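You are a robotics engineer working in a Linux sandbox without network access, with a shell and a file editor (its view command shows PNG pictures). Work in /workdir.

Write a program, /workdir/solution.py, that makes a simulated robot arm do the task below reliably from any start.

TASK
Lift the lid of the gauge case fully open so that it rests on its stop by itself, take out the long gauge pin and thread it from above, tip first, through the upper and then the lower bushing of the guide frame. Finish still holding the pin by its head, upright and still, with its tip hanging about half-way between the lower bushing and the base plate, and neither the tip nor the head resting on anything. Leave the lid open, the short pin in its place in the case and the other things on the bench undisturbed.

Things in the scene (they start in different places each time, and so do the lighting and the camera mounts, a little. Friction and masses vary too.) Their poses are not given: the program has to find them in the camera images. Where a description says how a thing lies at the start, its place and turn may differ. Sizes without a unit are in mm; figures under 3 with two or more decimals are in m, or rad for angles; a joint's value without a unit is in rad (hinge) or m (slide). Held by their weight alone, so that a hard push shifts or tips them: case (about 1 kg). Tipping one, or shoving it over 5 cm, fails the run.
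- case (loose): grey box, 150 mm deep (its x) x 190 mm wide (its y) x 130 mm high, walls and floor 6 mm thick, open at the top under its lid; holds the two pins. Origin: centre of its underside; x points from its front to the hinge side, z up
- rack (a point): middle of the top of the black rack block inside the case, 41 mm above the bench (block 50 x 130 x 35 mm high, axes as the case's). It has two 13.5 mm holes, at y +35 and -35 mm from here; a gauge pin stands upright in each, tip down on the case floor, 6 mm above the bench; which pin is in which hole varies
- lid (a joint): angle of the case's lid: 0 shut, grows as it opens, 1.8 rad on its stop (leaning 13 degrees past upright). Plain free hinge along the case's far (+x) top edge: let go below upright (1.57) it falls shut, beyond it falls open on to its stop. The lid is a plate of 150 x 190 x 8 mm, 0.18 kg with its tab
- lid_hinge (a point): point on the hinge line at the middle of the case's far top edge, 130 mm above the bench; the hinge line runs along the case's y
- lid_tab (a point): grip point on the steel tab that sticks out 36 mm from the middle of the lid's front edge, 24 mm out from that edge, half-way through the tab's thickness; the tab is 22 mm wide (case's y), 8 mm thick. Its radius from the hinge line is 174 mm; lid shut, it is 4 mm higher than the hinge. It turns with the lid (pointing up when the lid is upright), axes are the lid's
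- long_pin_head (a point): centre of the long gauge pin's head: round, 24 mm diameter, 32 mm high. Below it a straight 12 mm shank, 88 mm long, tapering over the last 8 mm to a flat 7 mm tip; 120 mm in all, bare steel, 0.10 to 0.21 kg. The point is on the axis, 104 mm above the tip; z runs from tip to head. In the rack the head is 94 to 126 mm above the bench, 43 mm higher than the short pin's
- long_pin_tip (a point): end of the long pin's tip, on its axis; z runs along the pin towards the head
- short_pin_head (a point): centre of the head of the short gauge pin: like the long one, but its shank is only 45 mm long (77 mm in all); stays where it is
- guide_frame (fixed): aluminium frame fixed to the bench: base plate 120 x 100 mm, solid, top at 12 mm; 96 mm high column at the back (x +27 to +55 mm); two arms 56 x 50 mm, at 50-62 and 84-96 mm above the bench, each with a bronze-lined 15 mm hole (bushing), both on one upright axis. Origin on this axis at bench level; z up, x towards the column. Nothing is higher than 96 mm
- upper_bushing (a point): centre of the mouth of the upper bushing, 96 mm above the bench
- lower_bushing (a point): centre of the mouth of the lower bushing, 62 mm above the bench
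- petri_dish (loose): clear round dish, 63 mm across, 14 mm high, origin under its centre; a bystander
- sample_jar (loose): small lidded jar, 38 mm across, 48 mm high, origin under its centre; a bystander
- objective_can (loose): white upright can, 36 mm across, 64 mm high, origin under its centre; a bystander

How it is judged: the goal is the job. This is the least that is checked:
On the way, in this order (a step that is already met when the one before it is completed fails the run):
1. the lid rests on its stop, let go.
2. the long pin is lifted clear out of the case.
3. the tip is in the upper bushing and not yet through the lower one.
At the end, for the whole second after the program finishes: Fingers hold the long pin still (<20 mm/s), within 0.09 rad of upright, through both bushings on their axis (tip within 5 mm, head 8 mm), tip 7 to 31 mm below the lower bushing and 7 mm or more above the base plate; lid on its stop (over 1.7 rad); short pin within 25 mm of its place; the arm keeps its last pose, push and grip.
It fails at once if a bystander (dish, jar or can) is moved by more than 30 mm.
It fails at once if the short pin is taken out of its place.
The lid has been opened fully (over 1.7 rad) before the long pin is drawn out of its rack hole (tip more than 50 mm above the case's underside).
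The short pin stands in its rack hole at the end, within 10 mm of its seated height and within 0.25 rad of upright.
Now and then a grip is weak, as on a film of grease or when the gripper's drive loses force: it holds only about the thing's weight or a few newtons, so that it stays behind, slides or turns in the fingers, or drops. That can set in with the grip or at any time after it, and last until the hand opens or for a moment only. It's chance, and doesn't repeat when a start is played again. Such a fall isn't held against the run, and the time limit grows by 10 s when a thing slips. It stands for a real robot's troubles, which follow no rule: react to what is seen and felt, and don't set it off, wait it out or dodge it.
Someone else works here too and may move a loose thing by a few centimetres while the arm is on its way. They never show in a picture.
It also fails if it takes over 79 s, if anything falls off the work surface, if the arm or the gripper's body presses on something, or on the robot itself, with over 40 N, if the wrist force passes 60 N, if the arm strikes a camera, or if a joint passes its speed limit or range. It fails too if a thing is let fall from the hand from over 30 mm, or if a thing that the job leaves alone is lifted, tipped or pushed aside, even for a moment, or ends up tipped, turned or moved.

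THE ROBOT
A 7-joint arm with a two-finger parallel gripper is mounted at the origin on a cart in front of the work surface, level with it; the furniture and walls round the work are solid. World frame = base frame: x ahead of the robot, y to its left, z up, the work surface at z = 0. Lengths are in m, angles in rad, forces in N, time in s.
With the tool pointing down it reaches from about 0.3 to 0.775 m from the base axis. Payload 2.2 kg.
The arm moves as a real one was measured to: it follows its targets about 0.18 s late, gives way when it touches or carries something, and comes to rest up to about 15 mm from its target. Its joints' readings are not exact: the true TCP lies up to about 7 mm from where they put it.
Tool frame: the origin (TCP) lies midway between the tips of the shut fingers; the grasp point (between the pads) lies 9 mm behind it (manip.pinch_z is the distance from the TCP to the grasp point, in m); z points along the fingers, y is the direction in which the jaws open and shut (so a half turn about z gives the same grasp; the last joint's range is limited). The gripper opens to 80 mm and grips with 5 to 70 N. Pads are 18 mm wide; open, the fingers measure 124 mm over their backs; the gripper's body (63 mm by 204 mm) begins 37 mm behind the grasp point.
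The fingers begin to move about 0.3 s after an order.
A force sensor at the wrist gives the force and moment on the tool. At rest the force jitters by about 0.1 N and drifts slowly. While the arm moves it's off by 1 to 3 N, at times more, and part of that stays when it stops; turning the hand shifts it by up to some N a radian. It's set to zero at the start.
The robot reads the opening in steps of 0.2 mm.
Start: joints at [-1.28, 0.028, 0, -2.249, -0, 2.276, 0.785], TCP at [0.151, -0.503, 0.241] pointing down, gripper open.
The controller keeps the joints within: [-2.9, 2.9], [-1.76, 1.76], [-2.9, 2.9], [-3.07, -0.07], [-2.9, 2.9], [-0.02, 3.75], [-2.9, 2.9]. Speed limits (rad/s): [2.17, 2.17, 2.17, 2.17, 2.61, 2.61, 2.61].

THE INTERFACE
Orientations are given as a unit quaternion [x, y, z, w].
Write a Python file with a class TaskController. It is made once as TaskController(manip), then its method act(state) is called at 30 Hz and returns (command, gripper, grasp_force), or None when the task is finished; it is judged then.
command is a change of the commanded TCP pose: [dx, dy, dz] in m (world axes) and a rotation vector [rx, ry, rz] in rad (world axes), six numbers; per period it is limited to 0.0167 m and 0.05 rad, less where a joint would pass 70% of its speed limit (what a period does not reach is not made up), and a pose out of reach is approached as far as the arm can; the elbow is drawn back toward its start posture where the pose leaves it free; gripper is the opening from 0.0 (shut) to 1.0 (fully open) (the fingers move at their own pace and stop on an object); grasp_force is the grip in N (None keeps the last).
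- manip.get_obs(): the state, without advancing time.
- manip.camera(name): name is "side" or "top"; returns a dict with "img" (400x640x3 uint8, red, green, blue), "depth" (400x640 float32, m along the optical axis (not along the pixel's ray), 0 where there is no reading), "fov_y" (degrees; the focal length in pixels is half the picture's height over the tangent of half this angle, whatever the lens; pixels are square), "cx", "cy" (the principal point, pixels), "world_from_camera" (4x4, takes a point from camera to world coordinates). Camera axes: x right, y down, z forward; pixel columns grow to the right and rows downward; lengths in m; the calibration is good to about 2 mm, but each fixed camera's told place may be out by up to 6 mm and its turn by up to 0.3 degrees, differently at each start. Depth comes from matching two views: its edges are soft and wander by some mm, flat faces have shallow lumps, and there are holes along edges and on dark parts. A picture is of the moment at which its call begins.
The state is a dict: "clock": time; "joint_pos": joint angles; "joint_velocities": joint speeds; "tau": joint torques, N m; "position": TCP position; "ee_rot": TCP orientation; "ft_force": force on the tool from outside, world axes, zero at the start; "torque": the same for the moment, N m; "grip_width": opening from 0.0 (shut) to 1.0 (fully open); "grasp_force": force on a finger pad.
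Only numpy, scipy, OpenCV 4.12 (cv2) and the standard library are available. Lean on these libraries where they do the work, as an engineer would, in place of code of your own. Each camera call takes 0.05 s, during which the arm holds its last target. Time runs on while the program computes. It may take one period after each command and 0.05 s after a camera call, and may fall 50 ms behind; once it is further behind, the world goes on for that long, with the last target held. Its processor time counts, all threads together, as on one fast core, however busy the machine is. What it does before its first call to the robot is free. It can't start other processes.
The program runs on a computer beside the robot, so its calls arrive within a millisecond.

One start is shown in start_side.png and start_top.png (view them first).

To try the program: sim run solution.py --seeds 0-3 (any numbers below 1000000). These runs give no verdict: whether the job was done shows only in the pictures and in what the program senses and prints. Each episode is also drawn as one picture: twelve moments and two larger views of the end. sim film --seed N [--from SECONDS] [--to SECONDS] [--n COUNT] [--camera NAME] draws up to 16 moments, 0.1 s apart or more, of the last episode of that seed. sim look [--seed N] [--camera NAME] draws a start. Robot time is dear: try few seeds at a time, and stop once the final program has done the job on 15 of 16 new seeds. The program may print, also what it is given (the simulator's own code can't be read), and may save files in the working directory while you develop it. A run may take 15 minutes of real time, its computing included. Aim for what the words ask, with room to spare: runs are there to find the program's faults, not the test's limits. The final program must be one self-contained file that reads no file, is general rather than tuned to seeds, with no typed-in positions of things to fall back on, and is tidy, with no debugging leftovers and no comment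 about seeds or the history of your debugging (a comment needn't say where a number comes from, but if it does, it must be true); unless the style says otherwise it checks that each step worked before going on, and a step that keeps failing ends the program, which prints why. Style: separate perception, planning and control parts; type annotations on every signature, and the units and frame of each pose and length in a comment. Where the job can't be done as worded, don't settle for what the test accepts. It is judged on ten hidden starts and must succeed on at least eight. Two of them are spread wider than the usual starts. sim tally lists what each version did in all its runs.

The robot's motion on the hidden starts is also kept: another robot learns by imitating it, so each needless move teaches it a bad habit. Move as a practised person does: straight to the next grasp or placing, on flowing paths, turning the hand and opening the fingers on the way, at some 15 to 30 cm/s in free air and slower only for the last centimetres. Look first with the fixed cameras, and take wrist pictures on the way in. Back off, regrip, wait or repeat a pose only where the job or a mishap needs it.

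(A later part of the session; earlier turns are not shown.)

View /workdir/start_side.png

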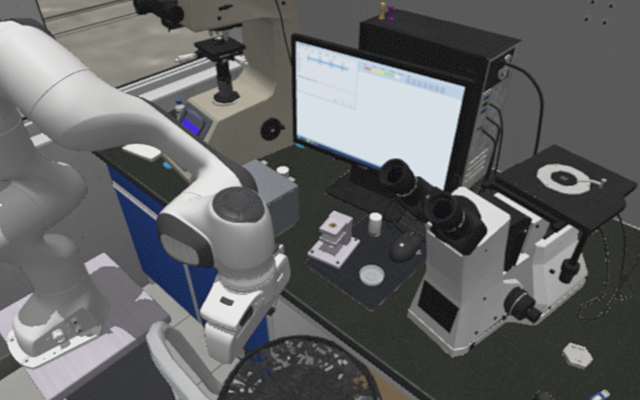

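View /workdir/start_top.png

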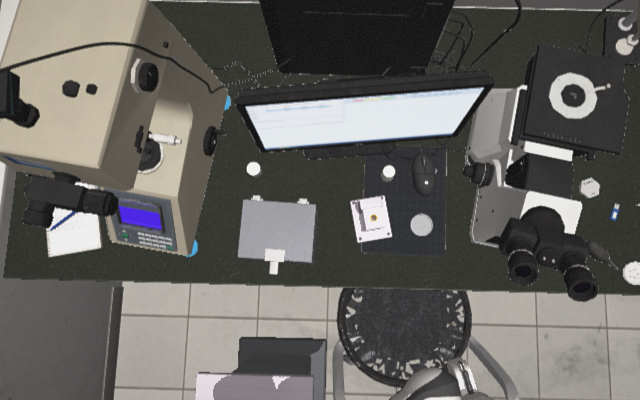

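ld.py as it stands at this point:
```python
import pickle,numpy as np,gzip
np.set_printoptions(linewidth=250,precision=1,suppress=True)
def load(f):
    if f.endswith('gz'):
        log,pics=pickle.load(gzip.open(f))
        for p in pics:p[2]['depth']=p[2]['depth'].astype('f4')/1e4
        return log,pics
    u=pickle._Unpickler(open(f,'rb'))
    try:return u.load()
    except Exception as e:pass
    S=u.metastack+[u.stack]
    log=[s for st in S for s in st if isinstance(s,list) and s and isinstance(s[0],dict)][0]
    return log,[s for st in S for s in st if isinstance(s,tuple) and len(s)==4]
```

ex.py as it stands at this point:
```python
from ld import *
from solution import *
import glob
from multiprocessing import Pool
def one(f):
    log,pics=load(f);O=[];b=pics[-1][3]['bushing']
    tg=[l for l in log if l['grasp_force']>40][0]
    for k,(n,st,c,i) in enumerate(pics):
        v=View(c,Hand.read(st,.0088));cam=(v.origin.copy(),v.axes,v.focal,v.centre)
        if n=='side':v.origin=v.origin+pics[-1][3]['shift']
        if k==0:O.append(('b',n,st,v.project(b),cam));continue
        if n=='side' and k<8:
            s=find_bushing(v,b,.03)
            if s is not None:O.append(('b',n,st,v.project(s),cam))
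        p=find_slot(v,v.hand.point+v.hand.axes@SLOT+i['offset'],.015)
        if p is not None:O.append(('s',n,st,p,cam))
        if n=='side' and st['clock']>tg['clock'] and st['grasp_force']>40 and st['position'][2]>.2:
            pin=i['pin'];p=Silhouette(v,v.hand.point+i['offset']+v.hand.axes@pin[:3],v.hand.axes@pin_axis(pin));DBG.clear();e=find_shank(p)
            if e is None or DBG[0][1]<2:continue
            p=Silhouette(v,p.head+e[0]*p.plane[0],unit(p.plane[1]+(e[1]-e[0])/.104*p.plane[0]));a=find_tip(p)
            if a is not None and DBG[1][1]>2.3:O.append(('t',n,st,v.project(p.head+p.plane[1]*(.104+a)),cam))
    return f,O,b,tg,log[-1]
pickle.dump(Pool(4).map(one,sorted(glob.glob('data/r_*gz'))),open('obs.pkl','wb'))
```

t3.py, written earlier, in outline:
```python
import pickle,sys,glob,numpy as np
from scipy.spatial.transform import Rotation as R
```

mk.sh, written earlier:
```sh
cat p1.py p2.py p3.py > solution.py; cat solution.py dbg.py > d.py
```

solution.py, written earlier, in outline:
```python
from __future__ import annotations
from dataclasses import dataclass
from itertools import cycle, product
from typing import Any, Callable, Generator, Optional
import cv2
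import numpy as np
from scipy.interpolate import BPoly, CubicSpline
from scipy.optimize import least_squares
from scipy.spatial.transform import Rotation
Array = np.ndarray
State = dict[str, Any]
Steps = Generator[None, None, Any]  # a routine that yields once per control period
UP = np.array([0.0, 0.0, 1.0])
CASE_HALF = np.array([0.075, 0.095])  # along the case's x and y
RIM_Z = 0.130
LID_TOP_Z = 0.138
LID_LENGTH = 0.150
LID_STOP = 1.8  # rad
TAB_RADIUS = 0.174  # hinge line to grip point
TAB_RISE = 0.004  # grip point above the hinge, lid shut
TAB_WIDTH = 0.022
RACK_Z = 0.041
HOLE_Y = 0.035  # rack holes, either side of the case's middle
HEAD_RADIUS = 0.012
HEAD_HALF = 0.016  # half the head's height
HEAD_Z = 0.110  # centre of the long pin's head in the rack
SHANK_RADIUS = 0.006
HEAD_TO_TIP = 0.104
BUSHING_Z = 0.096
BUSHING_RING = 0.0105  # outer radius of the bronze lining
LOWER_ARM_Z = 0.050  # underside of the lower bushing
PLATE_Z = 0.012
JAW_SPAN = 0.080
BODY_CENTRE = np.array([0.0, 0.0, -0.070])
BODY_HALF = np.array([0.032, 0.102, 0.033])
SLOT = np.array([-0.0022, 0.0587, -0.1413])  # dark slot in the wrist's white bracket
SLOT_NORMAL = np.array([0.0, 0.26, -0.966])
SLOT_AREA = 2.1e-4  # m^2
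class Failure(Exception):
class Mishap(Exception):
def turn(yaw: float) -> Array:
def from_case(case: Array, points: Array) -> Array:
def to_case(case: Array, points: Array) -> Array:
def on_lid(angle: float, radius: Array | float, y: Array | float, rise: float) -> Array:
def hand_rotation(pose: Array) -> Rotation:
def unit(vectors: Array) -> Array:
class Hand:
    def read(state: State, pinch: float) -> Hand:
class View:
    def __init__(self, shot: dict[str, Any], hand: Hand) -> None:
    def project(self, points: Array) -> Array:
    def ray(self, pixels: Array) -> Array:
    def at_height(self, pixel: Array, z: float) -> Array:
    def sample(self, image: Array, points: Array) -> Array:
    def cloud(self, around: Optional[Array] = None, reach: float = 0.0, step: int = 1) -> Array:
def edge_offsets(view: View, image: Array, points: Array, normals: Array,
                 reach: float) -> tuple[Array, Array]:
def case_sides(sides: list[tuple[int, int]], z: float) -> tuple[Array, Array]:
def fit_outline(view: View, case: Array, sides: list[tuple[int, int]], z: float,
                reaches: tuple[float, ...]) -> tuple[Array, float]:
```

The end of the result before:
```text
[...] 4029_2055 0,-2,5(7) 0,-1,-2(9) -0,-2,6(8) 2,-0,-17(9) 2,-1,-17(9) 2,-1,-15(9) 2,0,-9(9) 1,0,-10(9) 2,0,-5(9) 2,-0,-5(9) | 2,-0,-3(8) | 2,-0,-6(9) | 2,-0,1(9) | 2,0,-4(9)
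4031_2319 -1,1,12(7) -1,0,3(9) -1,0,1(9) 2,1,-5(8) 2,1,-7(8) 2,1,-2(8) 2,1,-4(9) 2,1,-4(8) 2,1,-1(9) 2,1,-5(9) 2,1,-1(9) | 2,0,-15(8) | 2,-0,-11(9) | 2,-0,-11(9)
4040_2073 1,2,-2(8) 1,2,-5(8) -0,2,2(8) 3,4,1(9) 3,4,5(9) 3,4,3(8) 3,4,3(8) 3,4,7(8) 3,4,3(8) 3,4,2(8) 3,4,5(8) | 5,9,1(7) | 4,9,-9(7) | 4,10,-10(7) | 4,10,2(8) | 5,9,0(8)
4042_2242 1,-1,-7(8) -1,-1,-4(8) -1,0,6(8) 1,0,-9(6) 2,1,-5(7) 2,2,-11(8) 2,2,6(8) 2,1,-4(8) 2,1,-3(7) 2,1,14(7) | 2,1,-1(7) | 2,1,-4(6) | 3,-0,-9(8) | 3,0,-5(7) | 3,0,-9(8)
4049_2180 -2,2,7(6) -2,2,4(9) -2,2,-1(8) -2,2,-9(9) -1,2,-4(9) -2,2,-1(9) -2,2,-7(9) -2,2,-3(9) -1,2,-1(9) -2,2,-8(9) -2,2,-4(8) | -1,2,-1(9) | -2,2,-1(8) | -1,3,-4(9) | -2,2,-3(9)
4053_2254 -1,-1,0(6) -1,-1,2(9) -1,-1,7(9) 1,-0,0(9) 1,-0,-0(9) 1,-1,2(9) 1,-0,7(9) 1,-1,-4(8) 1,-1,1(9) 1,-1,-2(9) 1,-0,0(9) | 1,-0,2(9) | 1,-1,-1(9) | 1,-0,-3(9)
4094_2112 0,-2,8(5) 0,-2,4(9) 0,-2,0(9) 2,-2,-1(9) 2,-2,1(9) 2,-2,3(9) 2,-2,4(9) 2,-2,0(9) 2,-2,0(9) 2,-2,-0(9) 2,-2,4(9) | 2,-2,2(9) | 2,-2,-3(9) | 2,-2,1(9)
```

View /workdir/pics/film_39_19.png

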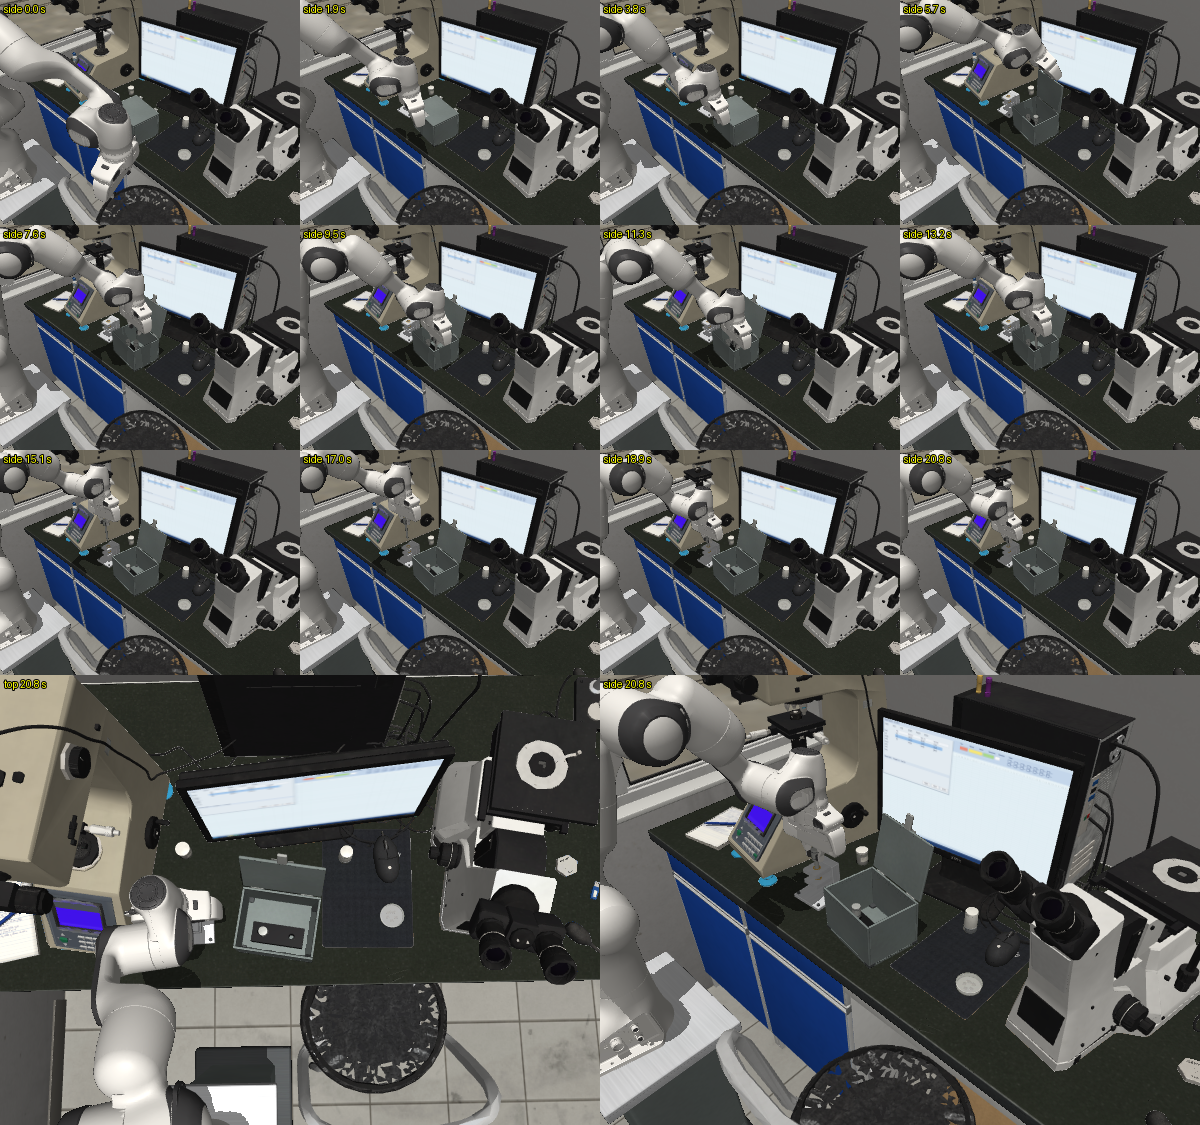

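```bash
cd /workdir; cat > ex.py <<'E'
from ld import *
from solution import *
import glob,os
from multiprocessing import Pool
def one(f):
    log,pics=load(f);O=[];b=pics[-1][3]['bushing'];c0=pics[1][3]['case'];sh=pics[-1][3]['shift'];nb=0;cs=[]
    tg=[l for l in log if l['grasp_force']>40 and l['point'][2]<.115][0]
    for k,(n,st,c,i) in enumerate(pics):
        v=View(c,Hand.read(st,.0088));cam=(v.origin.copy(),v.axes,v.focal,v.centre)
        if n=='side':v.origin=v.origin+sh
        if k==0:O.append(('b',n,st,v.project(b),cam));O.append(('c',n,st,v.project(np.r_[c0[:2],.138]),cam));continue
        if n=='side' and nb<3 and st['clock']<tg['clock']:
            s=find_bushing(v,b,.03)
            if s is not None:O.append(('b',n,st,v.project(s),cam));nb+=1
        if n=='side' and st['clock']<tg['clock']:
            r=find_case_walls(v,c0)
            if r is not None:
                cs.append(r)
                if 1<k<8:O.append(('f',n,st,v.project(np.r_[r[:2],0]),cam));cb=r
        p=find_slot(v,v.hand.point+v.hand.axes@SLOT+i['offset'],.015)
        if p is not None:O.append(('s',n,st,p,cam))
    case=c0+np.median(cs[-4:],0)-cb
    th=[l for l in log if l['clock']>tg['clock']+2 and l['point'][2]<.215][0]
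    return f,O,b,tg,th,c0,case,[p[3]['pin'] for p in pics if p[1]['clock']>tg['clock']+.2][0]
pickle.dump(Pool(4).map(one,[f for f in sorted(glob.glob('data/r_*gz')) if os.path.getmtime(f)>os.path.getmtime('inj.py')]),open('obs.pkl','wb'))
E
python3 ex.py; cat > ba.py <<'E'
import pickle,numpy as np
from t3 import fk,R
np.set_printoptions(linewidth=250,precision=1,suppress=True)
D=pickle.load(open('obs.pkl','rb'));S0=np.array([-.0022,.0587,-.1413])
def sk(v):return np.array([[0,-v[2],v[1]],[v[2],0,-v[0]],[-v[1],v[0],0]])
N=23;G=5;rows=[];rhs=[];tags=[]
for r,(f,O,b,tg,th,c0,case,pin) in enumerate(D):
    o=G+r*N
    def new():return np.zeros((3,G+N*len(D)))
    for k,n,st,uv,(org,ax,fo,ce) in O:
        A=new()
        if k=='b':X=b;A[:2,o+19:o+21]=np.eye(2)
        elif k in'cf':
            X=np.r_[c0[:2],.138*(k=='c')];A[:2,o+21:o+23]=np.eye(2)
            if k=='f':A[:2,3:5]=np.eye(2)
        else:
            p,Rm,J=fk(st['joint_pos']);w=Rm@(S0-[0,0,.0088]);A[:,o+12:o+19]=J[:3]-sk(w)@J[3:];X=p+w;A[:,:3]=Rm
        c=o+6*(n=='side');A[:,c:c+3]-=np.eye(3);A[:,c+3:c+6]+=sk(X-org)
        q=(X-org)@ax;P=np.array([[1,0,-q[0]/q[2]],[0,1,-q[1]/q[2]]])@ax.T
        s={'b':.0005,'s':.0006,'c':.0005,'f':.001}[k]
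        rows.append(P@A/s);rhs.append((uv-(q[:2]/q[2]*fo+ce))*q[2]/fo/s);tags+= [(r,k,n,st['clock'],s,st['position'])]
A=np.vstack(rows);y=np.hstack(rhs)
pr=np.r_[[.0003]*3,.01,.01,np.tile(np.r_[[.0035]*3,[.002]*3,[.0035]*3,[.002]*3,[.003]*7,[.02]*4],len(D))]
w=np.ones(len(y))
for _ in range(8):
    H=A.T@(A*w[:,None])+np.diag(pr**-2.);x=np.linalg.solve(H,A.T@(w*y));e=y-A@x;w=1/(1+(e/2)**2)
print(x[:5]*1e3)
e=e.reshape(-1,2)*np.array([t[4] for t in tags])[:,None]*1e3
for k,n in(('s','top'),('s','side'),('f','side'),('b','top'),('b','side')):print(k,n,e[[t[1]==k and t[2]==n for t in tags]].std(0))
for r,(f,O,b,tg,th,c0,case,pin) in enumerate(D):
    z=x[G+r*N:G+r*N+N]
    def true(st,l):
        p,Rm,J=fk(st['joint_pos']);w_=Rm@[0,0,l-.0088];return p+w_+(J[:3]-sk(w_)@J[3:])@z[12:19],Rm
    t,Rm=true(th,.101);est=th['point']+Rm[:,2]*.101;g,Rg=true(tg,0);d=R.from_euler('z',-case[2]).apply(g-np.r_[case[:2]+z[21:23],0]);d[1]-=np.sign(d[1])*.035
    print(f[7:16],'tip true-est',(t-np.r_[z[19:21],0]-est)*1e3,'grasp in case',d*1e3)
E
python3 ba.py
```

```text
[ 0.1  0.2  0.3 -0.6  0.4]
s top [0.6 0.4]
s side [0.3 0.4]
f side [0.5 0.5]
b top [0.2 0.3]
b side [0.1 0.1]
3738_2298 tip true-est [-1.8  0.4  0.6] grasp in case [-22.4   4.  105.5]
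3768_2227 tip true-est [-1.3  0.5  0.5] grasp in case [-20.2   1.7 106.7]
3818_2401 tip true-est [-1.   0.4  2. ] grasp in case [-23.6   0.2 108.2]
3839_2256 tip true-est [-1.6  0.1  1.2] grasp in case [-24.6   0.7 107.9]
3844_2270 tip true-est [-1.6  0.5  0.2] grasp in case [-20.8   0.5 108.1]
3847_2062 tip true-est [-2.3  0.3  0.6] grasp in case [-21.    1.6 105.9]
3862_2171 tip true-est [-1.5  0.2  1.1] grasp in case [-23.5  -1.1 108.1]
3871_2365 tip true-est [-2.   0.   0.5] grasp in case [-20.3   1.8 106.9]
3913_2207 tip true-est [-2.   0.9  1.2] grasp in case [-17.1   5.7 108.2]
4000_2098 tip true-est [-1.4  0.2  0.9] grasp in case [-19.4  -0.1 108.1]
4014_2176 tip true-est [-1.3  1.4  1. ] grasp in case [-20.5   1.2 108.4]
4019_2286 tip true-est [-0.7  1.4  2.3] grasp in case [-20.3   0.1 111.2]
4031_2319 tip true-est [-1.3  1.3  0.4] grasp in case [-20.9   1.3 106.1]
4053_2254 tip true-est [-0.7  0.2  0.7] grasp in case [-20.4   0.1 107.2]
4094_2112 tip true-est [-2.2  0.1  1.8] grasp in case [-22.7  -1.3 109.2]
```

```bash
cd /workdir && wc -l solution.py && sed -n 1,520p solution.py
```

```bash
cd /workdir && sed -n 520,1100p solution.py
```

```bash
cd /workdir && cat dbg.py mk.sh ld.py v10.py t9.py inj.py; ls -lt data | head -30
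```

```text
1277 solution.py
"""Open the gauge case, take out the long pin and thread it through both bushings.

Lengths are in m, angles in rad, forces in N and times in s.

Frames
  world  the robot's base frame, as the top camera sees it.
  robot  the same frame, as the joint readings give it; a few mm off the world frame.
  case   origin under the case's centre, x towards the hinge, z up.
  hand   the tool's axes (z along the fingers, y along the jaws), origin at the grasp point.

Poses
  case pose  [x, y, yaw] in the world frame.
  hand pose  [x, y, z, yaw, tilt, roll] in the world frame: the grasp point, the turn about the
             vertical, and the swing of the fingers forward and to the left (0 is straight down).
  pin pose   [x, y, z, lean_x, lean_y] in the hand frame: the centre of the held pin's head, and
             the slopes of its shank against the fingers.

Cameras and joint readings disagree by more than the bushings allow.  So the side camera is
lined up with the top one on the upper bushing, and both locate the hand by a slot on its wrist.
"""
from __future__ import annotations

from dataclasses import dataclass
from itertools import cycle, product
from typing import Any, Callable, Generator, Optional

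import cv2
import numpy as np
from scipy.interpolate import BPoly, CubicSpline
from scipy.optimize import least_squares
from scipy.spatial.transform import Rotation

Array = np.ndarray
State = dict[str, Any]
Steps = Generator[None, None, Any]  # a routine that yields once per control period

cv2.setNumThreads(1)

UP = np.array([0.0, 0.0, 1.0])

# Sizes of the things, m; heights are above the bench.
CASE_HALF = np.array([0.075, 0.095])  # along the case's x and y
RIM_Z = 0.130
LID_TOP_Z = 0.138
LID_LENGTH = 0.150
LID_STOP = 1.8  # rad
TAB_RADIUS = 0.174  # hinge line to grip point
TAB_RISE = 0.004  # grip point above the hinge, lid shut
TAB_WIDTH = 0.022
RACK_Z = 0.041
HOLE_Y = 0.035  # rack holes, either side of the case's middle
HEAD_RADIUS = 0.012
HEAD_HALF = 0.016  # half the head's height
HEAD_Z = 0.110  # centre of the long pin's head in the rack
SHANK_RADIUS = 0.006
HEAD_TO_TIP = 0.104
BUSHING_Z = 0.096
BUSHING_RING = 0.0105  # outer radius of the bronze lining
LOWER_ARM_Z = 0.050  # underside of the lower bushing
PLATE_Z = 0.012

# The hand, m in the hand frame.
JAW_SPAN = 0.080
BODY_CENTRE = np.array([0.0, 0.0, -0.070])
BODY_HALF = np.array([0.032, 0.102, 0.033])
SLOT = np.array([-0.0022, 0.0587, -0.1413])  # dark slot in the wrist's white bracket
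SLOT_NORMAL = np.array([0.0, 0.26, -0.966])
SLOT_AREA = 2.1e-4  # m^2


class Failure(Exception):
    """A step that cannot be completed; the message says why."""


class Mishap(Exception):
    """Something went wrong that another try may put right."""


def turn(yaw: float) -> Array:
    """Rotation matrix for a turn about the vertical."""
    c, s = np.cos(yaw), np.sin(yaw)
    return np.array([[c, -s, 0.0], [s, c, 0.0], [0.0, 0.0, 1.0]])


def from_case(case: Array, points: Array) -> Array:
    """Case-frame points (..., 3) in the world frame."""
    return points @ turn(case[2]).T + [case[0], case[1], 0.0]


def to_case(case: Array, points: Array) -> Array:
    """World points (..., 3) in the case frame."""
    return (points - [case[0], case[1], 0.0]) @ turn(case[2])


def on_lid(angle: float, radius: Array | float, y: Array | float, rise: float) -> Array:
    """Case-frame place of lid points `radius` from the hinge and `rise` above its underside."""
    c, s = np.cos(angle), np.sin(angle)
    parts = CASE_HALF[0] - radius * c + rise * s, y, RIM_Z + radius * s + rise * c
    return np.stack(np.broadcast_arrays(*parts), axis=-1)


def hand_rotation(pose: Array) -> Rotation:
    """Orientation of the tool for a hand pose."""
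    return Rotation.from_euler("ZYX", [pose[3], -pose[4], np.pi + pose[5]])


def unit(vectors: Array) -> Array:
    """Vectors (..., n) scaled to length one."""
    return vectors / np.linalg.norm(vectors, axis=-1, keepdims=True)


# --------------------------------------------------------------------------------------
# Perception
# --------------------------------------------------------------------------------------

@dataclass
class Hand:
    """The hand as the joint readings give it."""

    point: Array  # grasp point, m, robot frame
    axes: Array  # 3x3, hand frame to robot frame

    @staticmethod
    def read(state: State, pinch: float) -> Hand:
        """`pinch` is the distance from the TCP back to the grasp point, m."""
        axes = Rotation.from_quat(state["ee_rot"]).as_matrix()
        return Hand(np.asarray(state["position"]) - pinch * axes[:, 2], axes)


class View:
    """One picture with its geometry.  Points are in m in the world frame."""

    def __init__(self, shot: dict[str, Any], hand: Hand) -> None:
        pose = np.asarray(shot["world_from_camera"])
        self.rgb = shot["img"].astype(np.float32)
        self.grey = cv2.cvtColor(self.rgb, cv2.COLOR_RGB2GRAY)
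        self.depth = shot["depth"]
        self.focal = self.depth.shape[0] / 2 / np.tan(np.radians(shot["fov_y"]) / 2)
        self.centre = np.array([shot["cx"], shot["cy"]])
        self.axes = pose[:3, :3]
        self.origin = pose[:3, 3]
        self.hand = hand

    def project(self, points: Array) -> Array:
        """Pixels (column, row) of points."""
        local = (points - self.origin) @ self.axes
        return local[..., :2] / local[..., 2:] * self.focal + self.centre

    def ray(self, pixels: Array) -> Array:
        """World directions through pixels, scaled to unit depth."""
        slope = (pixels - self.centre) / self.focal
        return slope @ self.axes[:, :2].T + self.axes[:, 2]

    def at_height(self, pixel: Array, z: float) -> Array:
        """The point of a pixel's ray that lies at height z."""
        ray = self.ray(pixel)
        return self.origin + ray * (z - self.origin[2]) / ray[2]

    def sample(self, image: Array, points: Array) -> Array:
        """Image values at a (rows, columns, 3) grid of points."""
        pixels = self.project(points).astype(np.float32)
        return cv2.remap(image, pixels, None, cv2.INTER_LINEAR, borderMode=cv2.BORDER_REPLICATE)

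    def cloud(self, around: Optional[Array] = None, reach: float = 0.0, step: int = 1) -> Array:
        """Points (n, 3) from depth, without those smeared across edges.

        With `around`, only the part of the picture within `reach` (m) of that point.
        """
        low, high = np.zeros(2, int), np.array(self.depth.shape[::-1])
        if around is not None:
            half = reach * self.focal / np.linalg.norm(around - self.origin)
            pixel = self.project(around)
            low = np.clip(pixel - half, 0, high - 1).astype(int)
            high = np.clip(pixel + half, low + 1, high).astype(int)
        depth = self.depth[low[1]:high[1], low[0]:high[0]]
        box = np.ones((3, 3), np.uint8)
        span = cv2.dilate(depth, box) - cv2.erode(np.where(depth > 0, depth, np.inf), box)
        rows, columns = np.nonzero(((depth > 0) & (span < 0.05))[::step, ::step])
        rays = self.ray(np.column_stack([columns, rows]) * step + low)
        return self.origin + rays * depth[rows * step, columns * step, None]


def edge_offsets(view: View, image: Array, points: Array, normals: Array,
                 reach: float) -> tuple[Array, Array]:
    """Distance (m) along each normal to the steepest fall of `image`, and the fall per mm."""
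    along = np.arange(-reach, reach + 1e-6, 0.0005)
    profiles = view.sample(image, points[:, None] + normals[:, None] * along[:, None])
    fall = -np.gradient(cv2.GaussianBlur(profiles, (0, 1), 2.5), 0.5, axis=1)
    return along[fall.argmax(axis=1)], fall.max(axis=1)


def case_sides(sides: list[tuple[int, int]], z: float) -> tuple[Array, Array]:
    """Case-frame points at height z along the sides with these outward normals, and the normals."""
    points, normals = [], []
    for nx, ny in sides:
        spread = np.linspace(-0.9, 0.9, 36)[:, None] * [ny, nx]
        points.append(np.column_stack([(spread + [nx, ny]) * CASE_HALF, np.full(36, z)]))
        normals.append(np.tile([nx, ny, 0.0], (36, 1)))
    return np.vstack(points), np.vstack(normals)


def fit_outline(view: View, case: Array, sides: list[tuple[int, int]], z: float,
                reaches: tuple[float, ...]) -> tuple[Array, float]:
    """Refine a case pose on its edges at height z, which are brighter than what lies beyond.

    Edges are sought within each of `reaches` (m) in turn.  Also returns the share of edge points
    that agree, along the case's axis that has fewer of them.
    """
    points, normals = case_sides(sides, z)
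    slopes = np.column_stack([normals[:, :2], np.cross(points, normals)[:, 2]])
    for reach in reaches:
        offsets, fall = edge_offsets(view, view.grey, from_case(case, points), normals @ turn(case[2]).T, reach)
        seen = fall > 0.7
        step = least_squares(lambda x: (slopes @ x - offsets) * seen, np.zeros(3),
                             jac=lambda x: slopes * seen[:, None], loss="cauchy",
                             f_scale=reach / 7, x_scale=[1, 1, 12], max_nfev=15).x
        case = case + turn(case[2]) @ step
    agrees = seen & (np.abs(slopes @ step - offsets) < 0.002)
    return case, min(agrees[normals[:, axis] != 0].mean() for axis in (0, 1))


def choose_outline(view: View, guess: Optional[Array], rough: Array, sides: list[tuple[int, int]],
                   z: float) -> Optional[Array]:
    """Case pose from its edges: near the `rough` one from depth, or still at `guess` if that fits as well."""
    case, support = fit_outline(view, rough, sides, z, (0.014, 0.006))
    if guess is not None and 0.003 < np.linalg.norm(case[:2] - guess[:2]) < 0.025:
        stayed, stayed_support = fit_outline(view, guess, sides, z, (0.006,))
        if stayed_support > support - 0.1:
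            case, support = stayed, stayed_support
    return case if support > 0.3 else None


def match_plan(points: Array, template: Array, cell: float, centre: Array, reach: float,
               yaws: Array) -> tuple[Array, float]:
    """The case pose within `reach` (m) of `centre` (x, y) that lays a plan template best on points.

    The template is centred on the case, with square cells of `cell` m.  Also returns the
    share of the best possible score that was reached.
    """
    margin = round(reach / cell)
    shape = np.array(template.shape) + 2 * margin
    best, best_score = np.zeros(3), -np.inf
    for yaw in yaws:
        guess = np.array([*centre, yaw])
        cells = np.rint(to_case(guess, points)[:, :2] / cell + (shape - 1) / 2).astype(int)
        cells = cells[((cells >= 0) & (cells < shape)).all(axis=1)]
        plan = np.zeros(shape, np.float32)
        plan[cells[:, 0], cells[:, 1]] = 1.0
        _, score, _, (j, i) = cv2.minMaxLoc(cv2.matchTemplate(plan, template, cv2.TM_CCORR))
        if score > best_score:
            best_score = score
            best = guess + turn(yaw) @ [(i - margin) * cell, (j - margin) * cell, 0.0]
    return best, best_score / template.clip(0).sum()


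def plan_distances(cell: float) -> tuple[Array, Array]:
    """For a plan grid centred on the case: each cell's x and y, m in the case frame."""
    nx, ny = np.ceil((CASE_HALF + 0.02) / cell).astype(int)
    return np.meshgrid(np.arange(-nx, nx + 1) * cell, np.arange(-ny, ny + 1) * cell, indexing="ij")


def find_shut_case(top: View, guess: Optional[Array]) -> Optional[Array]:
    """Case pose from its shut lid, anywhere in view or within a few cm of `guess`."""
    cell = 0.005
    x, y = plan_distances(cell)
    template = np.where((abs(x) <= CASE_HALF[0]) & (abs(y) <= CASE_HALF[1]), 1.0, -1.0)
    if guess is None:
        points, yaws = top.cloud(), np.arange(-0.8, 0.81, 0.08)
        centre, reach = top.at_height(top.centre, LID_TOP_Z)[:2], 0.5
    else:
        points, yaws = top.cloud(np.r_[guess[:2], LID_TOP_Z], 0.2), guess[2] + np.arange(-4, 5) * 0.08
        centre, reach = guess[:2], 0.08
    level = points[abs(points[:, 2] - LID_TOP_Z) < 0.022]
    case, score = match_plan(level, template.astype(np.float32), cell, centre, reach, yaws)
    if score < 0.55:
        return None
    return choose_outline(top, guess, case, [(1, 0), (-1, 0), (0, 1), (0, -1)], LID_TOP_Z)


def find_case_walls(side: View, guess: Array) -> Optional[Array]:
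    """Case pose, within a few cm of `guess`, from the two walls that face the side camera."""
    cell = 0.004
    facing = np.sign(to_case(guess, side.origin)[:2]).astype(int)
    x, y = plan_distances(cell)
    beyond = np.maximum(x * facing[0] - CASE_HALF[0], y * facing[1] - CASE_HALF[1])
    inside = (x * facing[0] > -CASE_HALF[0]) & (y * facing[1] > -CASE_HALF[1])
    template = (np.exp(-(beyond / 0.006) ** 2) * inside).astype(np.float32)
    points = side.cloud(np.r_[guess[:2], RIM_Z / 2], 0.18)
    walls = points[(points[:, 2] > 0.025) & (points[:, 2] < RIM_Z - 0.025)]
    case, score = match_plan(walls, template, cell, guess[:2], 0.06, guess[2] + np.arange(-5, 6) * 0.06)
    if score < 0.4:
        return None
    return choose_outline(side, guess, case, [(facing[0], 0), (0, facing[1])], 0.0)


def ring_kernel(inner: float, outer: float) -> Array:
    """Mask of an annulus, radii in pixels."""
    span = np.arange(-int(outer), int(outer) + 1)
    radius = np.hypot(*np.meshgrid(span, span))
    return ((radius >= inner) & (radius <= outer)).astype(np.uint8)


def yellowness(view: View, points: Array) -> Array:
    """How bronze a grid of points looks, in light or shade; about 0 on bare metal."""
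    red, green, blue = cv2.split(view.sample(view.rgb, points))
    return (red + green - 2 * blue) / (red + green + 2 * blue + 40)


def ring_exposure(side: View, bushing: Array) -> float:
    """How much of the bronze ring shows beside the threaded pin, relative to in front of it.

    A head that has sunk down to the frame covers the sides of the ring but not its front.
    """
    towards = np.arctan2(*(side.origin - bushing)[1::-1])
    angle = towards + np.radians(np.add.outer([0, 110, -110], [-15, 0, 15]))
    radial = np.stack([np.cos(angle), np.sin(angle), 0 * angle], axis=-1)
    metal = np.median(yellowness(side, bushing + 0.019 * radial))
    front, left, right = yellowness(side, bushing + 0.009 * radial).mean(axis=1) - metal
    return max(left, right) / max(front, 0.02)


def find_bushing(view: View, centre: Array, reach: float) -> Optional[Array]:
    """Centre of the upper bushing's mouth: a bronze ring on bare metal within `reach` of `centre`."""
    cell = 0.002
    span = np.arange(-reach, reach, cell)
    grid = np.stack(np.broadcast_arrays(centre[0] + span[:, None], centre[1] + span, BUSHING_Z), -1)
    yellow = yellowness(view, grid)
    ring = ring_kernel(0.006 / cell, BUSHING_RING / cell).astype(np.float32)
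    surround = ring_kernel(0.015 / cell, 0.019 / cell)
    score = cv2.filter2D(yellow, -1, ring / ring.sum()) - cv2.dilate(abs(cv2.blur(yellow, (3, 3))), surround)
    depth_error = view.sample(view.depth, grid) - (grid - view.origin) @ view.axes[:, 2]
    level = cv2.filter2D((abs(depth_error) < 0.03).astype(np.float32), -1, surround / surround.sum())
    score[level < 0.5] = 0.0
    if score.max() < 0.015:
        return None
    mouth = grid[np.unravel_index(score.argmax(), score.shape)]
    angles = np.linspace(0, 2 * np.pi, 48, endpoint=False)
    radial = np.column_stack([np.cos(angles), np.sin(angles), 0 * angles])
    slopes = np.column_stack([radial[:, :2], np.ones(len(angles))])
    lack_of_blue = -view.rgb[..., 2]
    for _ in range(3):
        offsets, _ = edge_offsets(view, lack_of_blue, mouth + BUSHING_RING * radial, radial, 0.005)
        step = least_squares(lambda x: slopes @ x - offsets, np.zeros(3), jac=lambda x: slopes,
                             loss="soft_l1", f_scale=0.0007, max_nfev=10).x
        mouth = mouth + [step[0], step[1], 0.0]
    return mouth


def find_slot(view: View, expected: Array, reach: float) -> Optional[Array]:
    """Pixel of the dark slot on the wrist, if it is in full sight within `reach` (m) of `expected`."""
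    half = 18
    corner = np.rint(view.project(expected)).astype(int) - half
    if corner.min() < 0:
        return None
    patch = view.grey[corner[1]:corner[1] + 2 * half + 1, corner[0]:corner[0] + 2 * half + 1]
    if patch.shape != (2 * half + 1,) * 2:
        return None
    around = cv2.morphologyEx(patch, cv2.MORPH_CLOSE, np.ones((9, 9), np.uint8))
    dark = (patch < 0.8 * around) & (patch < 1.8 * cv2.erode(patch, np.ones((5, 5), np.uint8)))
    count, labels, stats, centres = cv2.connectedComponentsWithStats(dark.astype(np.uint8))
    pixel_size = np.linalg.norm(expected - view.origin) / view.focal  # m
    facing = unit(view.origin - expected) @ view.hand.axes @ SLOT_NORMAL
    area = SLOT_AREA * facing / pixel_size ** 2  # pixels
    for label in sorted(range(1, count), key=lambda k: np.linalg.norm(centres[k] - half)):
        if stats[label, cv2.CC_STAT_AREA] < 6 or np.linalg.norm(centres[label] - half) * pixel_size > reach:
            continue
        blob = cv2.dilate((labels == label).astype(np.uint8), np.ones((3, 3), np.uint8))
        # The wrist's shadow often crosses the bracket: weigh against the dimmest surroundings.
        dim = np.percentile(patch[cv2.dilate(blob, ring_kernel(0, 1)) > blob], 10)
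        core = np.median(patch[labels == label])
        if dim < 1.25 * core:
            continue
        moments = cv2.moments(blob * ((dim - patch) / (dim - core)).clip(0, 1))
        if 0.5 * area < moments["m00"] < 1.3 * area:
            return corner + np.array([moments["m10"], moments["m01"]]) / moments["m00"]
    return None


def lid_is_at(side: View, case: Array, angle: float) -> bool:
    """Whether depth shows the lid's lower half at this angle."""
    radius, y = np.meshgrid(np.linspace(0.04, 0.11, 8), np.linspace(-0.07, 0.07, 15))
    points = from_case(case, on_lid(angle, radius, y, 0.004))
    error = side.sample(side.depth, points) - (points - side.origin) @ side.axes[:, 2]
    return bool((abs(error) < 0.02).mean() > 0.4)


class Silhouette:
    """The outline of a pin as one camera sees it, drawn in the plane through the pin's axis.

    A place in that plane is (across, along) in m: sideways from the axis, and from the
    head's centre towards the tip.  An outline has a row per point: place and normal.
    """

    def __init__(self, view: View, head: Array, axis: Array) -> None:
        """`head` is the expected centre of the head (m, world); `axis` points to the tip."""
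        sight = unit(head + axis * HEAD_TO_TIP / 2 - view.origin)
        self.view, self.head = view, head
        self.plane = np.array([unit(np.cross(sight, axis)), axis])
        self.away = np.cross(axis, self.plane[0])  # normal of the plane, from the camera
        self.squash = (sight @ axis) / (sight @ self.away)  # of a circle round the axis

    @staticmethod
    def flanks(radius: float, start: float, end: float) -> Array:
        """Both sides of a cylinder that reaches from `start` to `end` along the axis."""
        return np.array([[side * radius, along, 1.0, 0.0]
                         for along in np.arange(start, end, 0.002) for side in (-1, 1)])

    def crown(self) -> Array:
        """The far half of the rim of the head's top."""
        angle = np.linspace(-1.4, 1.4, 15)
        sine, cosine = np.sin(angle), np.cos(angle)
        places = np.column_stack([HEAD_RADIUS * sine, -HEAD_HALF - self.squash * HEAD_RADIUS * cosine])
        return np.hstack([places, unit(np.column_stack([self.squash * sine, -cosine]))])

    def contrast(self, outline: Array, shifts: Array) -> Array:
        """Mean edge strength along an outline, for each of the shifts (n, 1 or points, 2)."""
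        places, step = outline[:, :2] + shifts, 0.0015 * outline[:, 2:]
        outer, inner = (self.view.sample(self.view.rgb, self.head + (places + s) @ self.plane) for s in (step, -step))
        return np.sqrt(np.linalg.norm(outer - inner, axis=-1).clip(max=60.0)).mean(axis=1)


def find_long_head(side: View, case: Array) -> Optional[Array]:
    """Centre of the long pin's head in the case frame: nothing else inside stands so high."""
    points = to_case(case, side.cloud(np.r_[case[:2], HEAD_Z], 0.1))
    inside = (abs(points[:, :2]) < CASE_HALF - 0.025).all(axis=1)
    high = points[inside & (abs(points[:, 2] - HEAD_Z - 0.005) < 0.02)]
    by_hole = {y: high[abs(high[:, 1] - y) < 0.022] for y in (-HOLE_Y, HOLE_Y)}
    y = max(by_hole, key=lambda k: len(by_hole[k]))
    if len(by_hole[y]) < 12 + 2 * len(by_hole[-y]):
        return None
    eye = to_case(case, side.origin)

    def over_hole(point: Array) -> Array:
        return np.array([eye[0] + (point[0] - eye[0]) * (y - eye[1]) / (point[1] - eye[1]), y, HEAD_Z])

    pin = Silhouette(side, from_case(case, over_hole(by_hole[y].mean(axis=0))), -UP)
    outline = np.vstack([pin.flanks(HEAD_RADIUS, -HEAD_HALF, HEAD_HALF), pin.crown()])
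    options = np.arange(-0.009, 0.009, 0.00025)
    across = options[pin.contrast(outline, options[:, None, None] * [1.0, 0.0]).argmax()]
    return over_hole(to_case(case, pin.head + across * pin.plane[0]))


def find_shank(pin: Silhouette) -> Optional[Array]:
    """How far (m) across the shank lies from where it is expected, at the head and at the tip."""
    outline = pin.flanks(SHANK_RADIUS, 0.035, HEAD_TO_TIP - 0.008)
    share = outline[:, 1] / HEAD_TO_TIP

    def search(around: Array, reach_head: float, reach_tip: float, step: float) -> tuple[Array, Array]:
        spans = [np.arange(-reach, reach + step / 2, step) for reach in (reach_head, reach_tip)]
        ends = around + np.stack(np.meshgrid(*spans), axis=-1).reshape(-1, 2)
        across = np.outer(ends[:, 0], 1 - share) + np.outer(ends[:, 1], share)
        scores = pin.contrast(outline, across[..., None] * [1.0, 0.0])
        return ends[scores.argmax()], scores

    rough, rough_scores = search(np.zeros(2), 0.009, 0.021, 0.0015)
    best, scores = search(rough, 0.002, 0.002, 0.00025)
    return best if scores.max() - np.median(rough_scores) > 1.2 else None


def find_tip(pin: Silhouette) -> Optional[float]:
    """How far (m) along the axis the tip lies beyond where it is expected: where the shank's colour ends."""
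    step = 0.0005
    along = np.arange(-0.04, 0.04, step)  # from the expected tip
    across = np.array([-0.013, -0.011, -0.0015, 0.0, 0.0015, 0.011, 0.013])
    places = np.stack(np.meshgrid(across, HEAD_TO_TIP + along), axis=-1)
    strip = pin.view.sample(pin.view.rgb, pin.head + places @ pin.plane)
    middle, behind = strip[:, 2:5].mean(axis=1), strip[:, [0, 1, 5, 6]].mean(axis=1)
    contrast = np.median(middle[along < -0.012], axis=0) - behind
    power = (contrast ** 2).sum(axis=1)
    cover = ((middle - behind) * contrast).sum(axis=1) / (power + 1.0)  # 1 on the shank, 0 past it
    votes = (1 - 2 * abs(cover - 1)).clip(-1) * power / (power + 10.0 ** 2)
    end = np.cumsum(votes).argmax()
    span = round(0.01 / step)
    if not span <= end < len(along) - span or min(votes[end - span:end].mean(), -votes[end:end + span].mean()) < 0.5:
        return None
    return along[end] - 0.001  # the rim of the flat tip shows a little below its centre


class Estimate:
    """A vector with its covariance, improved by Kalman updates."""

    def __init__(self, value: Array, spread: Array) -> None:
        self.value = np.asarray(value, float)
        self.cov = np.diag(np.square(spread))

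    def loosen(self, spread: Array) -> None:
        """Allow for a change of about `spread` in each component."""
        self.cov = self.cov + np.diag(np.square(spread))

    def update(self, slopes: Array, surprise: Array, noise: Array) -> None:
        """Take in readings that differ by `surprise` from what was expected."""
        gain = self.cov @ slopes.T @ np.linalg.inv(slopes @ self.cov @ slopes.T + np.diag(np.square(noise)))
        self.value = self.value + gain @ surprise
        self.cov = self.cov - gain @ slopes @ self.cov


def pin_axis(pin: Array) -> Array:
    """Direction from head to tip in the hand frame, for a pin pose."""
    return unit(np.r_[pin[3:], 1.0])


def pin_slopes(axes: Array, along: float) -> Array:
    """World shift (3x5) per change of pin pose of the point `along` m below the head's centre."""
    return np.column_stack([axes, along * axes[:, :2]])


class Scene:
    """What is known of the things and of the hand's true place; fed by the two cameras."""

    def __init__(self, manip: Any) -> None:
        self.manip = manip
        self.case: Optional[Array] = None  # case pose
        self.bushing: Optional[Array] = None  # upper bushing's mouth, m, world
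        self.fixtures = np.zeros((0, 3))  # tall things round the work, m, world
        self.heads: list[Array] = []  # sightings of the long pin's head, m, case frame
        self.side_shifts: list[Array] = []  # readings of the side camera's misplacement, m, world
        self.offset = Estimate(np.zeros(3), np.full(3, 0.008))  # m, world minus robot frame, at the hand
        self.pin = Estimate(np.zeros(5), np.zeros(5))  # pin pose, once it is held
        self.last_point: Optional[Array] = None  # grasp point at the last sighting, m, robot frame
```

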